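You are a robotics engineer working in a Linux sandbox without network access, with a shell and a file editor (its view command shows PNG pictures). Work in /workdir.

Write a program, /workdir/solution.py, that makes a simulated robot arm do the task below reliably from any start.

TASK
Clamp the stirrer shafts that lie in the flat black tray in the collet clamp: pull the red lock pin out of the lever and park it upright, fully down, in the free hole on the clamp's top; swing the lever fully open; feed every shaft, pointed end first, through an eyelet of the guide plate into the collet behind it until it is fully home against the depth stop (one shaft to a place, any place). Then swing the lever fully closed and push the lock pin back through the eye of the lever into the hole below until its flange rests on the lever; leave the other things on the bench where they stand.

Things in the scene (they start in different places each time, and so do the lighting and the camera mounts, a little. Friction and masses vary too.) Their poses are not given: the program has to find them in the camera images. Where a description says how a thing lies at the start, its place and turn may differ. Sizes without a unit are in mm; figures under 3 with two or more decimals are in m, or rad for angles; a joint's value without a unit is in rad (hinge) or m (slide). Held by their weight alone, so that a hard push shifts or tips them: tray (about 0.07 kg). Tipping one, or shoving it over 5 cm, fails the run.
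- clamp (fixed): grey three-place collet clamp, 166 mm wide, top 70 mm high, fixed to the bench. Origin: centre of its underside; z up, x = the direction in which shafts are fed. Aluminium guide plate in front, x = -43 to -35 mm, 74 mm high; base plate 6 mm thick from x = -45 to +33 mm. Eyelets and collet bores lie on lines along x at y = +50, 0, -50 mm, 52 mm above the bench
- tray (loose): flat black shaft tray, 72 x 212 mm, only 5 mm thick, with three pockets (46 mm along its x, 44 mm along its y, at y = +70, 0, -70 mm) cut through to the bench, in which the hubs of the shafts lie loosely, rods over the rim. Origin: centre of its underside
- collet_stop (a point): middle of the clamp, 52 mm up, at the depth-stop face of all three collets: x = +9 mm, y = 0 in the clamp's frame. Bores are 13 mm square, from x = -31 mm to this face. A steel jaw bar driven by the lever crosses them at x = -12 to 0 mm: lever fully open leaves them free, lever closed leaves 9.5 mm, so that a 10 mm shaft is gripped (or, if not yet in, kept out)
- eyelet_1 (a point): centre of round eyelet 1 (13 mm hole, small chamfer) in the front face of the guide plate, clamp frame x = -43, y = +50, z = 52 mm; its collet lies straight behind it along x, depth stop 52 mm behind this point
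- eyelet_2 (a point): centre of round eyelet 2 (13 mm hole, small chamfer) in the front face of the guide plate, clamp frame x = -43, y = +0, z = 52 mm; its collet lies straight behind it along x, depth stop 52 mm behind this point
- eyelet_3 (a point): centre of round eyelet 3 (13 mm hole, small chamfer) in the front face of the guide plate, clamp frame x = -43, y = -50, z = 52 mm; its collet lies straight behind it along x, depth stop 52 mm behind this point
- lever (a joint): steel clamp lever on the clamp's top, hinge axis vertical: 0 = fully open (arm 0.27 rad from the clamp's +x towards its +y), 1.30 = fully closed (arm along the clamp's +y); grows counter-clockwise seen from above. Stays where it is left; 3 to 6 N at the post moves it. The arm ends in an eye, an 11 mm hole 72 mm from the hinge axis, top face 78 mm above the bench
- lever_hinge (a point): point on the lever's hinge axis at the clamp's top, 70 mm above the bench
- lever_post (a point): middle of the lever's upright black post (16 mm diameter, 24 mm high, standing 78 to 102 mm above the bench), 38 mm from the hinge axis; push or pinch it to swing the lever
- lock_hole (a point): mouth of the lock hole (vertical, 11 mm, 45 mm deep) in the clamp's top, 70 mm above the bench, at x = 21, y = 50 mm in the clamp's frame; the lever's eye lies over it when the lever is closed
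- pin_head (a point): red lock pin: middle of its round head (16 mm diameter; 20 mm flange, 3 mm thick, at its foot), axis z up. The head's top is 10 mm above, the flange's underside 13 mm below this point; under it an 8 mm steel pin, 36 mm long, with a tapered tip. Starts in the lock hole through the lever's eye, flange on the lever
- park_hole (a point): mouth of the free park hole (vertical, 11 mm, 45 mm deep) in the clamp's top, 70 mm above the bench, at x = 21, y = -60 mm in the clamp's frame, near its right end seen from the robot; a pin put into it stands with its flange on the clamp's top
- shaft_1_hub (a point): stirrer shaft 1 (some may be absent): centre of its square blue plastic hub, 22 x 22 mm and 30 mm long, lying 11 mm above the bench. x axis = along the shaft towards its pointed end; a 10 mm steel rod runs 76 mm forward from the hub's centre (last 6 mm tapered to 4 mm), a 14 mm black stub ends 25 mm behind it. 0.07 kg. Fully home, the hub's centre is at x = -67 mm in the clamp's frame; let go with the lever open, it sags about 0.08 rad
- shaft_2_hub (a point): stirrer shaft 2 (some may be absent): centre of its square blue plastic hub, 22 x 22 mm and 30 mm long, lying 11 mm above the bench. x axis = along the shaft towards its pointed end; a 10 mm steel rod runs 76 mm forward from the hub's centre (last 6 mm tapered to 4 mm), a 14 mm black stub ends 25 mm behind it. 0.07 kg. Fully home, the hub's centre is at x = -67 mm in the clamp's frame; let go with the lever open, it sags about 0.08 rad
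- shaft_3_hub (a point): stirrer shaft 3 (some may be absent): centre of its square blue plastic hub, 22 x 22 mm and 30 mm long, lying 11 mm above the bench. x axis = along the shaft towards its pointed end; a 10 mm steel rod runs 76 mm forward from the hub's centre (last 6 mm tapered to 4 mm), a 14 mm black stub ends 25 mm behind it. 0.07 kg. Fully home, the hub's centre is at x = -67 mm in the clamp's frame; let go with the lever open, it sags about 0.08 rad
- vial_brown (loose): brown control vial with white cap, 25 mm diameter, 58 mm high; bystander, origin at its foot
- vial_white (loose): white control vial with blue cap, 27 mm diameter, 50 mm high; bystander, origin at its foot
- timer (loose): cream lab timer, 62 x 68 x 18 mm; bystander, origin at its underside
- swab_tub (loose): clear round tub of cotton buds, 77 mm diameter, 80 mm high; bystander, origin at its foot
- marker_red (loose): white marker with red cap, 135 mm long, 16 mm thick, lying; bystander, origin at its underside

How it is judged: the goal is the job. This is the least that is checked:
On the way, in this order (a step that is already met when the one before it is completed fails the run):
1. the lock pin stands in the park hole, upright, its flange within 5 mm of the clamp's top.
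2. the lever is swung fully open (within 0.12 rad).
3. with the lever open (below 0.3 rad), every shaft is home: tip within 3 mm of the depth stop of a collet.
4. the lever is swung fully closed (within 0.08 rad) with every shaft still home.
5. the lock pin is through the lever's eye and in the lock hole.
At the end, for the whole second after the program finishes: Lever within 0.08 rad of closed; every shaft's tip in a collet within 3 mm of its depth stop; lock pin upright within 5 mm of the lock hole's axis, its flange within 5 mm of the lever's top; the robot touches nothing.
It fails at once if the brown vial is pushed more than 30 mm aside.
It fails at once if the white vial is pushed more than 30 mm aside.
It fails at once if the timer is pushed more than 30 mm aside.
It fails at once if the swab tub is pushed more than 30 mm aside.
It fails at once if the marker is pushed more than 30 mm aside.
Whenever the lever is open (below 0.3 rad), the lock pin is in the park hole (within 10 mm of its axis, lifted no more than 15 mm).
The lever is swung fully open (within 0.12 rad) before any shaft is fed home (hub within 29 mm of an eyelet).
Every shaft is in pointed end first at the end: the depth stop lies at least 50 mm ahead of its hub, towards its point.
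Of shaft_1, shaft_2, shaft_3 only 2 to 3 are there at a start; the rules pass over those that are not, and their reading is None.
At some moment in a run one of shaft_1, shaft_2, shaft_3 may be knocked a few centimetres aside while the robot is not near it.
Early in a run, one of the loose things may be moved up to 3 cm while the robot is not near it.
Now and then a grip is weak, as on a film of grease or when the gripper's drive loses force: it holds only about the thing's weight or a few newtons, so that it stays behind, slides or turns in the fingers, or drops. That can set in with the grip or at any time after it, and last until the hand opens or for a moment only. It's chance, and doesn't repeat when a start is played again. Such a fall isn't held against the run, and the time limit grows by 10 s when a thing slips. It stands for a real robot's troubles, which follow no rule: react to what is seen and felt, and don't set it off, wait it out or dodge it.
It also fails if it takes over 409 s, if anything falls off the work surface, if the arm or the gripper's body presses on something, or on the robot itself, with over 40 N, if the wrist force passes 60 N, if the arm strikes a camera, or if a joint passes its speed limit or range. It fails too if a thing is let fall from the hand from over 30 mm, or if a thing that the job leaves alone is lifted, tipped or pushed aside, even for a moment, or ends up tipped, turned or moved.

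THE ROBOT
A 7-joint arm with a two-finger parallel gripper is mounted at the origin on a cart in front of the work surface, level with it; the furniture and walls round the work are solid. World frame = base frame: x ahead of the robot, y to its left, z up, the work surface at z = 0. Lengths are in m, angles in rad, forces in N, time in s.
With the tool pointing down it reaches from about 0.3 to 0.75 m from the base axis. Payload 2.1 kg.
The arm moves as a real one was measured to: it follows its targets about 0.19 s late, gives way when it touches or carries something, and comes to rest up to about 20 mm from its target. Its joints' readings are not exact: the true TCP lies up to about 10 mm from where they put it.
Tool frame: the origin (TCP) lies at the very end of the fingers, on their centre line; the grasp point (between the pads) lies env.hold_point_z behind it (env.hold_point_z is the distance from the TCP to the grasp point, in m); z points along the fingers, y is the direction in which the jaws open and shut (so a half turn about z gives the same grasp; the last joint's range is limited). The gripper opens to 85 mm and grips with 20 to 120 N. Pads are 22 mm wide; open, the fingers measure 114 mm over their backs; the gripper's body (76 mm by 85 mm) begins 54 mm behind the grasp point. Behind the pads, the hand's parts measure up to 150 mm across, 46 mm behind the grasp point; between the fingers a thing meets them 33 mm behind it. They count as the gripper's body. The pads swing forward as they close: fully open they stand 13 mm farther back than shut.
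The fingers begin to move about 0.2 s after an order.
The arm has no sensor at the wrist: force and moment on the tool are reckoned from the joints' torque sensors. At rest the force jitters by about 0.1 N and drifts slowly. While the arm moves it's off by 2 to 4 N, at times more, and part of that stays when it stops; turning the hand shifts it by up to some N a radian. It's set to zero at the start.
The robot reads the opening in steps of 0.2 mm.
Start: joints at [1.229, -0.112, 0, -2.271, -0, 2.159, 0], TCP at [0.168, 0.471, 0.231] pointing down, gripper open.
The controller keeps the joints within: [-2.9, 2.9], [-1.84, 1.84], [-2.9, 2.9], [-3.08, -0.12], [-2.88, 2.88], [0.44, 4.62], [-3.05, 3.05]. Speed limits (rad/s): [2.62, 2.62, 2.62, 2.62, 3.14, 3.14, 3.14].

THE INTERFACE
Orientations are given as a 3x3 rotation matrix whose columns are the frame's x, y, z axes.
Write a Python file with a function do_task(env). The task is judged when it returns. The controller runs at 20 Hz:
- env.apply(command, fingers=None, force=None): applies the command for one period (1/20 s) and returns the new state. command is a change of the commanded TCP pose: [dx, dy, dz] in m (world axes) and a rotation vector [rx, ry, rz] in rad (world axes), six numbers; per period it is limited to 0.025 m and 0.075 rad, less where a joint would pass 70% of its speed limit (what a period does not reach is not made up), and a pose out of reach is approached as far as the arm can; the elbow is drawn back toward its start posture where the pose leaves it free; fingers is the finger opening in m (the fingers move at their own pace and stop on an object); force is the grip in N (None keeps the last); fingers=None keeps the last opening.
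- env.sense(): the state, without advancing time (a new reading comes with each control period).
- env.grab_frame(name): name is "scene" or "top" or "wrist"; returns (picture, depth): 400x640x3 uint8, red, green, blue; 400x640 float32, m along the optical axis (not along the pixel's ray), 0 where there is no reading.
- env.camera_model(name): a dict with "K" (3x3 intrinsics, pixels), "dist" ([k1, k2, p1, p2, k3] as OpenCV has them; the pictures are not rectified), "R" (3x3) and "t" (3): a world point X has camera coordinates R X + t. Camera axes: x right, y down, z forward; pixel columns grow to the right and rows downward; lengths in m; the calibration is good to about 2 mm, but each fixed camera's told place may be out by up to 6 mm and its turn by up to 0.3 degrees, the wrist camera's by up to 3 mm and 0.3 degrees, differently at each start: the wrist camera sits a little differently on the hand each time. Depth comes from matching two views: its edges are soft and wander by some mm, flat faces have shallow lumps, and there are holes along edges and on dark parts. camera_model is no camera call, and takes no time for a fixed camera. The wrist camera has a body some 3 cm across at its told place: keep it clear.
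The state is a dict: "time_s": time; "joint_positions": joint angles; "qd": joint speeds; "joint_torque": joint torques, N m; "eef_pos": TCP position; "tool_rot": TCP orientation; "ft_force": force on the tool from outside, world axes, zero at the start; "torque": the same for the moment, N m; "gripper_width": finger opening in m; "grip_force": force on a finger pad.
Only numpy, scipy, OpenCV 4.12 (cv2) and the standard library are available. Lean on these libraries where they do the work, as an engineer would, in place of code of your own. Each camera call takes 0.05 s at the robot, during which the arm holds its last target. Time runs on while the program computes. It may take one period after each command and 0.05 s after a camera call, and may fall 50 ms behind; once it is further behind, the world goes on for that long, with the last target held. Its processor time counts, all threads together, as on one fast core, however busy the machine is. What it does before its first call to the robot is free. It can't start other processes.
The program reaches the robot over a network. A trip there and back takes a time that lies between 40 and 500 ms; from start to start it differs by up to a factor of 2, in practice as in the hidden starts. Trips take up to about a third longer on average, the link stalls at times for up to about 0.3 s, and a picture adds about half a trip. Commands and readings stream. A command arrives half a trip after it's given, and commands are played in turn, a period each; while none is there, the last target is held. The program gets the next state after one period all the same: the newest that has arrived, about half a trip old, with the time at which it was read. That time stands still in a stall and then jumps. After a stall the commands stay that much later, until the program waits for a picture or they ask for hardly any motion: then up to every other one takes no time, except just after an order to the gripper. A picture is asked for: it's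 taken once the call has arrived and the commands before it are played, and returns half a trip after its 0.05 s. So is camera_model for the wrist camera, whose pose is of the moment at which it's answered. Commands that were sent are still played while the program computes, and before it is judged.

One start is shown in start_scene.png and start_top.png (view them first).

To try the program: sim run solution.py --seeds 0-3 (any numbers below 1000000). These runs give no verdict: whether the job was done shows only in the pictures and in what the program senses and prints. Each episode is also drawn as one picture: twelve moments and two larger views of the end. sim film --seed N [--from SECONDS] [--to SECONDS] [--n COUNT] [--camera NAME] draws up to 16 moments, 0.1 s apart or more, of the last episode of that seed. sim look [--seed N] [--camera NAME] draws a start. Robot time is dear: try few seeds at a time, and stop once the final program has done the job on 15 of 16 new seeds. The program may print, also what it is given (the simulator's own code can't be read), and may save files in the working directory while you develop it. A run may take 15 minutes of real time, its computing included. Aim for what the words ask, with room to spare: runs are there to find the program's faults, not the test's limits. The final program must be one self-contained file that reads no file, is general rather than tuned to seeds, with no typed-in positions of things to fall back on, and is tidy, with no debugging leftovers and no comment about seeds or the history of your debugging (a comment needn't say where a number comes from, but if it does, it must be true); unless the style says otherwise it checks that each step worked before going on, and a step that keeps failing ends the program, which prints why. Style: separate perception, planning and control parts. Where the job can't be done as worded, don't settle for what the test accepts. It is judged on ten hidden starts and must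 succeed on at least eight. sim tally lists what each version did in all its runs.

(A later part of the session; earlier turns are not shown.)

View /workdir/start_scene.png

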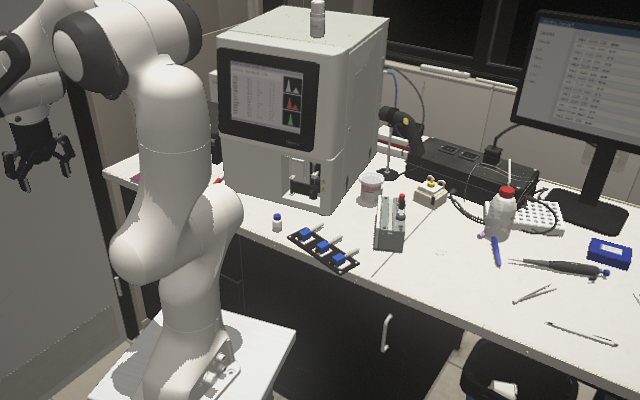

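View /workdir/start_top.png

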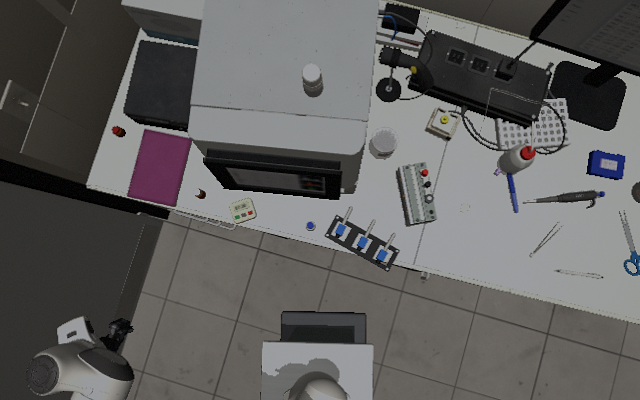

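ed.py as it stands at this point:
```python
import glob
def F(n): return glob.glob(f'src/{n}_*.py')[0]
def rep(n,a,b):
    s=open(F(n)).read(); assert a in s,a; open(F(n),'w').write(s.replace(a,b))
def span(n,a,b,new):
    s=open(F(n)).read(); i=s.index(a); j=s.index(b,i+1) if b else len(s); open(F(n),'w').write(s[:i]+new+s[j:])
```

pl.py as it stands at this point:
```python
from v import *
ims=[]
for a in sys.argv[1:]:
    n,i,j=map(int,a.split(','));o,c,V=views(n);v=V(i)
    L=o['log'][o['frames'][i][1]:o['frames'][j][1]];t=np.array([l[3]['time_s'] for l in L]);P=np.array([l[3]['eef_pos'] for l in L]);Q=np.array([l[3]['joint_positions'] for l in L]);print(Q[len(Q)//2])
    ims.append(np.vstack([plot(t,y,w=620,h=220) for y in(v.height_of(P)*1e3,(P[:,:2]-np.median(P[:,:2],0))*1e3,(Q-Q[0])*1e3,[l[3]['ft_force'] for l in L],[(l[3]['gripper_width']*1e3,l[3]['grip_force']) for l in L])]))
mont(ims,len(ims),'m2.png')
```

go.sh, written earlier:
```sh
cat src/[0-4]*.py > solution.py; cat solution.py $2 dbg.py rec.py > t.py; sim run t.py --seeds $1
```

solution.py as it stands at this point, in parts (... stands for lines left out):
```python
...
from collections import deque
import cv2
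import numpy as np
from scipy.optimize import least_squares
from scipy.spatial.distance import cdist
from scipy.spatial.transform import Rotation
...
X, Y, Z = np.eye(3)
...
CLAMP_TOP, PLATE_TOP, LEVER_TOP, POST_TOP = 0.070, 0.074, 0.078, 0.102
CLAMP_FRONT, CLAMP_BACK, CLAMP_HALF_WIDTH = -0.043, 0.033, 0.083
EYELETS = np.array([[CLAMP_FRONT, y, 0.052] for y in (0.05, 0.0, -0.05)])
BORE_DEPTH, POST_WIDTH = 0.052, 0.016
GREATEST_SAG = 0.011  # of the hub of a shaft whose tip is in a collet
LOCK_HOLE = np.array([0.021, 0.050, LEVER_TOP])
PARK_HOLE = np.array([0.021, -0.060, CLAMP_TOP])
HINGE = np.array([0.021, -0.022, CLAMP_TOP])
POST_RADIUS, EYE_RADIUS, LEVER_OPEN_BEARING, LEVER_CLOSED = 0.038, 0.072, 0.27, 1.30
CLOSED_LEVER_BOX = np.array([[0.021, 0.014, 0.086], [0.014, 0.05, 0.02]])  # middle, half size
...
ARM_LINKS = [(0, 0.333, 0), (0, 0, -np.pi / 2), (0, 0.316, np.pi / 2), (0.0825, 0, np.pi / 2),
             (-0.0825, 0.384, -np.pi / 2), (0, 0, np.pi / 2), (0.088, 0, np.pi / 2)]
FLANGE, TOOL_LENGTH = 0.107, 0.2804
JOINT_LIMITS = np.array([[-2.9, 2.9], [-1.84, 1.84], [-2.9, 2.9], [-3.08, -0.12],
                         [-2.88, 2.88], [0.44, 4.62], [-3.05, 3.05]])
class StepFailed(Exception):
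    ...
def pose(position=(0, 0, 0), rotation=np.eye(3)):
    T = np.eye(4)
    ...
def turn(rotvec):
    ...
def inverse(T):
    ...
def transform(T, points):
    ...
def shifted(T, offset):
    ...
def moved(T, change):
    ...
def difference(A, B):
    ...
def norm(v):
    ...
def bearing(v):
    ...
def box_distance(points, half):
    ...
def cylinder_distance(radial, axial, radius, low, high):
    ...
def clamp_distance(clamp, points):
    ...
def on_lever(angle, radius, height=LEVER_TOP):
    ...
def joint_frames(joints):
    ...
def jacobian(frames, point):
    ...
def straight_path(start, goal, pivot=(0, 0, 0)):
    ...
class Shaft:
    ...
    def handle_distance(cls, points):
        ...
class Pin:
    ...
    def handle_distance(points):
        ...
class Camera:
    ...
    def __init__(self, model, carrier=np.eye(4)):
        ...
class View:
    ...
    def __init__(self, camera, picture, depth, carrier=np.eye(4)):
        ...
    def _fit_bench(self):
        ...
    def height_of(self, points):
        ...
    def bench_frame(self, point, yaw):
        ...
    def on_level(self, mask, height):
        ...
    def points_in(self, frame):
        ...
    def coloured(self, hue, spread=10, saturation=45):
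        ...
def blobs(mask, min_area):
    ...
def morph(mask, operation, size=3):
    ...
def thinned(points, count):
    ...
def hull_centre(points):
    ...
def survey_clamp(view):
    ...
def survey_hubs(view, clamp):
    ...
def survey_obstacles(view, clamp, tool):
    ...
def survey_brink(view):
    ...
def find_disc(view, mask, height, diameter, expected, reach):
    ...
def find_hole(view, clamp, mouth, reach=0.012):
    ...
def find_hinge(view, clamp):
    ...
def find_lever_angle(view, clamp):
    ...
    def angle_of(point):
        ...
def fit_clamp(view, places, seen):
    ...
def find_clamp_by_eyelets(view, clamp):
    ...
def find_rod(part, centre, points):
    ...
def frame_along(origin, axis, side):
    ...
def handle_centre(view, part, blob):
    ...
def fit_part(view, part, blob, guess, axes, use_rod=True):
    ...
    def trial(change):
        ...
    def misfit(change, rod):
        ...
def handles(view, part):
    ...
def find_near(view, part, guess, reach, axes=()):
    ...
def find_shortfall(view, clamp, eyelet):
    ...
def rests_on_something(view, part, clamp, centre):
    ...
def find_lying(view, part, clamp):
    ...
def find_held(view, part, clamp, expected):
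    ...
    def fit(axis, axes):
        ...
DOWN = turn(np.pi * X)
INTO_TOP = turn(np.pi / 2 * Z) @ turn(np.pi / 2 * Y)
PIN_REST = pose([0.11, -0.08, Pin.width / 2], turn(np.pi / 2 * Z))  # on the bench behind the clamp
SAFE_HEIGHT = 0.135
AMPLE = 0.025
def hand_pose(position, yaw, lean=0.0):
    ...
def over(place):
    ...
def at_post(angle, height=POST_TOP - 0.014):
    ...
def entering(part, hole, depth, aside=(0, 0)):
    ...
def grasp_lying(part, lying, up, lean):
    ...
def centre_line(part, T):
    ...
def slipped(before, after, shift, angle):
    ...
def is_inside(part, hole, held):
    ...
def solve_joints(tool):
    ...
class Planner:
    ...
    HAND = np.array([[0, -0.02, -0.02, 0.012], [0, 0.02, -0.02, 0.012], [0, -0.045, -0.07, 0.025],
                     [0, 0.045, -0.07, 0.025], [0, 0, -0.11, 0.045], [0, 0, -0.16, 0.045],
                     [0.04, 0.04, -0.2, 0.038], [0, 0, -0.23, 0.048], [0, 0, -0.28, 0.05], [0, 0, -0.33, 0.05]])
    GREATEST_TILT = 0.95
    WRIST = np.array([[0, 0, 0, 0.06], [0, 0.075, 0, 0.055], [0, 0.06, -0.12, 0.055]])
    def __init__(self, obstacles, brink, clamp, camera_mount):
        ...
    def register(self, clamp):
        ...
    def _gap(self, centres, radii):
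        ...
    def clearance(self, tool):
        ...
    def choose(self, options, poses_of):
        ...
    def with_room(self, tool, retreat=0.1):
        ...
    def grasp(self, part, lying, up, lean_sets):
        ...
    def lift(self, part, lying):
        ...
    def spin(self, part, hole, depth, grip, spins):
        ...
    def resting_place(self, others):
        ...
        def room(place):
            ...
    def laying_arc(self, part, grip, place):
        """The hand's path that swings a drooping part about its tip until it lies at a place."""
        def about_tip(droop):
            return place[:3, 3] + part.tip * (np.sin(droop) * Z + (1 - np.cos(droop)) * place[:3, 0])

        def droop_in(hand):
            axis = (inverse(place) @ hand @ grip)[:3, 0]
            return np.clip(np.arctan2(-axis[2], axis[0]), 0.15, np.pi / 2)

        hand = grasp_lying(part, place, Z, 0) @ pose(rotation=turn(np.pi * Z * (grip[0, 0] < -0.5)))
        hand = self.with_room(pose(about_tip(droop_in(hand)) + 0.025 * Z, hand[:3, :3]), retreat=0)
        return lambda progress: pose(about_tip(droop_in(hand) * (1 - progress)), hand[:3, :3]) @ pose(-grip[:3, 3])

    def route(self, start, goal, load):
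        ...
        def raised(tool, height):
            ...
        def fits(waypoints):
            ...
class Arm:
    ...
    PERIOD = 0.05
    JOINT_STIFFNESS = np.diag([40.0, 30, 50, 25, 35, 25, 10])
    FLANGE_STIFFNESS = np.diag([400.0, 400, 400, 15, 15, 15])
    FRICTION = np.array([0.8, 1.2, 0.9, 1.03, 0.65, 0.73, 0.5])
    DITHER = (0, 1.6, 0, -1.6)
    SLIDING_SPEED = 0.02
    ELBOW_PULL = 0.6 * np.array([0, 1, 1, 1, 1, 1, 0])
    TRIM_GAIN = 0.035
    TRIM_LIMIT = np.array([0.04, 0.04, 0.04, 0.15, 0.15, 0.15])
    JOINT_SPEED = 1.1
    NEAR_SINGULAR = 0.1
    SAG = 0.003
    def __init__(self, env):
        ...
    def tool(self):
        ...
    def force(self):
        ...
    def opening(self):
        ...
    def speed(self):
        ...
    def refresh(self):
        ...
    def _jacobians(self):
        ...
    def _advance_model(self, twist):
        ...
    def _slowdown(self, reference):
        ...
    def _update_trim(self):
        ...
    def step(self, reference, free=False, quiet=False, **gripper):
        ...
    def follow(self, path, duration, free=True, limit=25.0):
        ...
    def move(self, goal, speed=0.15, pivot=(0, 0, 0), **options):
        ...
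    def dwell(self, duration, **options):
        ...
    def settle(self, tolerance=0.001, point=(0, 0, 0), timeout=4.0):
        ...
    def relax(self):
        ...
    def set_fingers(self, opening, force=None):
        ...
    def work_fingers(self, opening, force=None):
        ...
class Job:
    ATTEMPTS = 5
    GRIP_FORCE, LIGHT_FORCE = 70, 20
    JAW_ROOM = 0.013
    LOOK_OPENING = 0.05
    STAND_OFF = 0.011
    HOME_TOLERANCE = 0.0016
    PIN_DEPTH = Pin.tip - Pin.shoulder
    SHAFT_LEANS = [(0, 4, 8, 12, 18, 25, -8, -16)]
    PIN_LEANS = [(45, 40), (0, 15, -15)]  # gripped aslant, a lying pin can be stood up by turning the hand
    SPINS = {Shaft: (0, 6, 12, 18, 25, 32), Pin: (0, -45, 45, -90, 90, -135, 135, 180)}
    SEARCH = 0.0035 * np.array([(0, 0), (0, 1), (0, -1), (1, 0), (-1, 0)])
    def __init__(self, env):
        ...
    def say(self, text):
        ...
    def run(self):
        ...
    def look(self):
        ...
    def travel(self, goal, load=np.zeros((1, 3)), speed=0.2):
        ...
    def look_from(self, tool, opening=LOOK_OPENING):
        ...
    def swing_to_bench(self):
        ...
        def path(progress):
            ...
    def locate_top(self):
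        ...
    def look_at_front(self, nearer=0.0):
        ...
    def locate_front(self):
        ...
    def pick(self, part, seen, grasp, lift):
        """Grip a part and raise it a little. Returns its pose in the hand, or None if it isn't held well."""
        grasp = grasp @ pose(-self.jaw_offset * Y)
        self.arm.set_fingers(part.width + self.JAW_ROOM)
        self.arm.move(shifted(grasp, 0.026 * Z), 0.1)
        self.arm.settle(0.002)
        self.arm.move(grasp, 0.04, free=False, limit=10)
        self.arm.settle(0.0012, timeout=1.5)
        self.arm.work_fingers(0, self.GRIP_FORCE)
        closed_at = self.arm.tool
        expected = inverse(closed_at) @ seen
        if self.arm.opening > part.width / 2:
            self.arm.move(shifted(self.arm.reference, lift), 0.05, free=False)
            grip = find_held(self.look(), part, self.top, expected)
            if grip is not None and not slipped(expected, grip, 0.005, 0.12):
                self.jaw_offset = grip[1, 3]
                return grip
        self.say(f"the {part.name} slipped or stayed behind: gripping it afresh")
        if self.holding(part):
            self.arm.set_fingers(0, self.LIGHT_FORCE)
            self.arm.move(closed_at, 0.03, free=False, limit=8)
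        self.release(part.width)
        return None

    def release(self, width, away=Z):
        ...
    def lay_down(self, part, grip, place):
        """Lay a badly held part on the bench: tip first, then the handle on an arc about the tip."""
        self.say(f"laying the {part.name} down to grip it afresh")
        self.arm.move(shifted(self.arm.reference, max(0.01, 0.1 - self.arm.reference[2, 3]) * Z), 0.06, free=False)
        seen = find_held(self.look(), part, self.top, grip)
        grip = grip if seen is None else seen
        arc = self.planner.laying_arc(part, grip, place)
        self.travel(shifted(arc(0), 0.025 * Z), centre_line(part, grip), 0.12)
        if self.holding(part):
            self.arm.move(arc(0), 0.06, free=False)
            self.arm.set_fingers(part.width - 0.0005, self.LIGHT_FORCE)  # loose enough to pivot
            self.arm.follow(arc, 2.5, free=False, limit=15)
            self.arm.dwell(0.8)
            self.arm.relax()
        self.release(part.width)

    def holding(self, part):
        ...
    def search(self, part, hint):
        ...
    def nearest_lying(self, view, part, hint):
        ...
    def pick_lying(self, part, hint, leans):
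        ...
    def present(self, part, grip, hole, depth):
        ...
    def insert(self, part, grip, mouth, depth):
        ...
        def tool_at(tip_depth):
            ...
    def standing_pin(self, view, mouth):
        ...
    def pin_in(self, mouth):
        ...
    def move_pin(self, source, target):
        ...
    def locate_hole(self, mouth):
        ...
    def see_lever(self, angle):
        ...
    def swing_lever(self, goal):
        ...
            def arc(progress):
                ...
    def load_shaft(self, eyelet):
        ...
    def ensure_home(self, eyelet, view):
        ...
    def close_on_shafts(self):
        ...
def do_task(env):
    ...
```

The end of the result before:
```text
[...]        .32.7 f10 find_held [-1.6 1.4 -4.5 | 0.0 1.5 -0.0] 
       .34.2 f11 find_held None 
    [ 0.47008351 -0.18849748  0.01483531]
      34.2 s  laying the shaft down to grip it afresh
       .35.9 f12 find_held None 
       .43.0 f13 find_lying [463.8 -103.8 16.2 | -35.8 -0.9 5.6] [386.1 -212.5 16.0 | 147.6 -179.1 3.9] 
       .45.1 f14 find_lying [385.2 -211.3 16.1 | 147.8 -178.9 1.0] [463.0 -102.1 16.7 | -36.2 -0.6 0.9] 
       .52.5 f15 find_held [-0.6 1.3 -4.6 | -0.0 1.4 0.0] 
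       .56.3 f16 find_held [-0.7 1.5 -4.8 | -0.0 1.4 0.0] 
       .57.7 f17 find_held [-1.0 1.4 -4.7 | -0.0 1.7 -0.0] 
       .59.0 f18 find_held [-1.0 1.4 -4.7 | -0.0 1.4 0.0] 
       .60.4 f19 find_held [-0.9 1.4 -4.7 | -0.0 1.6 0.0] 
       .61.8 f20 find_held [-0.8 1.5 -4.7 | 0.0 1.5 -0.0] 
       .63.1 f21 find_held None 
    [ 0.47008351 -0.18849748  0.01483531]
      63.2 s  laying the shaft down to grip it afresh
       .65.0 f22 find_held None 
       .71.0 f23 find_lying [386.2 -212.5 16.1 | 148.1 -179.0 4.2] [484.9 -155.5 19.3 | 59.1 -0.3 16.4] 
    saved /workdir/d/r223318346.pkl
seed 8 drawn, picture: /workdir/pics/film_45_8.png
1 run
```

```bash
cd /workdir; python3 - <<'E'
from ed import *
span(4,"        self.arm.move(shifted(self.arm.reference, max(0.01, 0.1","        if self.holding(part):\n            self.arm.move(arc",'''        arc = self.planner.laying_arc(part, grip, place)
        rise = max(0, self.arm.reference[2, 3] - arc(0)[2, 3]) + 0.008
        self.travel(shifted(arc(0), rise * Z), centre_line(part, grip), 0.08)
''')
rep(2,"+ 0.025 * Z, hand[:3, :3]), retreat=0)","+ 0.03 * Z, hand[:3, :3]), retreat=0)")
E
cat > piv.py <<'E'

def _run2(s):
    s.swing_to_bench(); s.locate_top(); s.locate_front()
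    for lean in(22,36):
        hint=min(s.hubs,key=lambda h:norm(h-s.top[:3,3]))
        grip,lay=s.pick_lying(Shaft,hint,[(lean,)])
        s.arm.move(shifted(s.arm.reference,.03*Z)); s.arm.move(s.front@hand_pose([-.13,-.01,.06],0))
        P=s.planner.resting_place(s.lying);print(P[:3,3],s.arm.trim)
        s.lay_down(Shaft,grip,P)
        s.hubs=[s.arm.tool[:3,3]]
    s.search(Shaft,s.hubs[0])
Job.run=_run2
E
sh go.sh 8 piv.py; python3 pl.py 0,5,6 0,8,9
```

View /workdir/m2.png

```text
seed 8: stopped at 67.34 s: the program stopped with an error, or used up its computing time (67.34 s, 0.43 s of it while the program computed)
  peaks (forces smoothed over 0.04 s; joint_speed as a share of its limit): {'wrist_N': 3.28, 'joint_speed': 0.37}
  printed:
    Traceback (most recent call last):
      File "/workdir/t.py", line 1332, in do_task
        try: _inner(r)
             ~~~~~~^^^
      File "/workdir/t.py", line 1282, in do_task
        Job(env).run()
        ~~~~~~~~~~~~^^
      File "/workdir/t.py", line 1314, in _r
        def _r(s): _J.append(s); _run(s)
                                 ~~~~^^^
      File "/workdir/t.py", line 1293, in _run2
        s.lay_down(Shaft,grip,P)
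        ~~~~~~~~~~^^^^^^^^^^^^^^
      File "/workdir/t.py", line 1046, in lay_down
        arc = self.planner.laying_arc(part, grip, place)
      File "/workdir/t.py", line 701, in laying_arc
        hand = grasp_lying(part, place, Z, 0) @ pose(rotation=turn(np.pi * Z * (grip[0, 0] < -0.5)))
                                                                                ~~~~^^^^^^
    TypeError: 'NoneType' object is not subscriptable
       .12.0 f2 find_clamp_by_eyelets [571.8 -350.0 7.6 | -63.4 0.8 0.3] 
       .14.8 f3 find_lying [464.9 -104.3 16.6 | -36.5 -1.0 2.6] [429.0 -157.6 16.6 | -28.3 -0.6 2.0] 
       .19.5 f4 find_lying [461.6 -100.8 17.0 | -36.2 -0.9 2.5] [427.2 -154.8 16.4 | -27.4 -1.3 1.1] 
       .28.2 f5 find_held [-3.9 1.5 1.2 | -0.0 24.3 -0.0] 
    [ 0.44338814 -0.22423134  0.01498261] [ 0.00041876 -0.00037457  0.00454449 -0.00374402  0.00308201 -0.00639592]
      35.0 s  laying the shaft down to grip it afresh
       .47.1 f6 find_lying [463.9 -104.4 15.9 | -35.8 -1.0 9.0] [448.5 -226.7 19.1 | 4.9 -6.7 4.9] 
       .52.1 f7 find_lying [461.9 -103.0 16.7 | -35.8 -1.1 -3.4] [446.6 -225.0 19.2 | 5.3 -7.4 5.2] 
       .59.4 f8 find_held [-19.2 1.2 23.4 | -0.0 46.3 0.0] 
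      59.4 s  the shaft slipped or stayed behind: gripping it afresh
    [ 0.44338814 -0.22423134  0.01498261] [ 0.00041233  0.00038105  0.00411283 -0.00208291 -0.00454454  0.00244479]
      67.2 s  laying the shaft down to grip it afresh
    saved /workdir/d/r223482083.pkl
seed 8 drawn, picture: /workdir/pics/film_46_8.png
1 run
[-0.5607  0.1861  0.1059 -2.3748 -0.0343  2.5608 -0.3617]
Traceback (most recent call last):
  File "/workdir/pl.py", line 5, in <module>
    L=o['log'][o['frames'][i][1]:o['frames'][j][1]];t=np.array([l[3]['time_s'] for l in L]);P=np.array([l[3]['eef_pos'] for l in L]);Q=np.array([l[3]['joint_positions'] for l in L]);print(Q[len(Q)//2])
                                 ~~~~~~~~~~~^^^
IndexError: list index out of range
```

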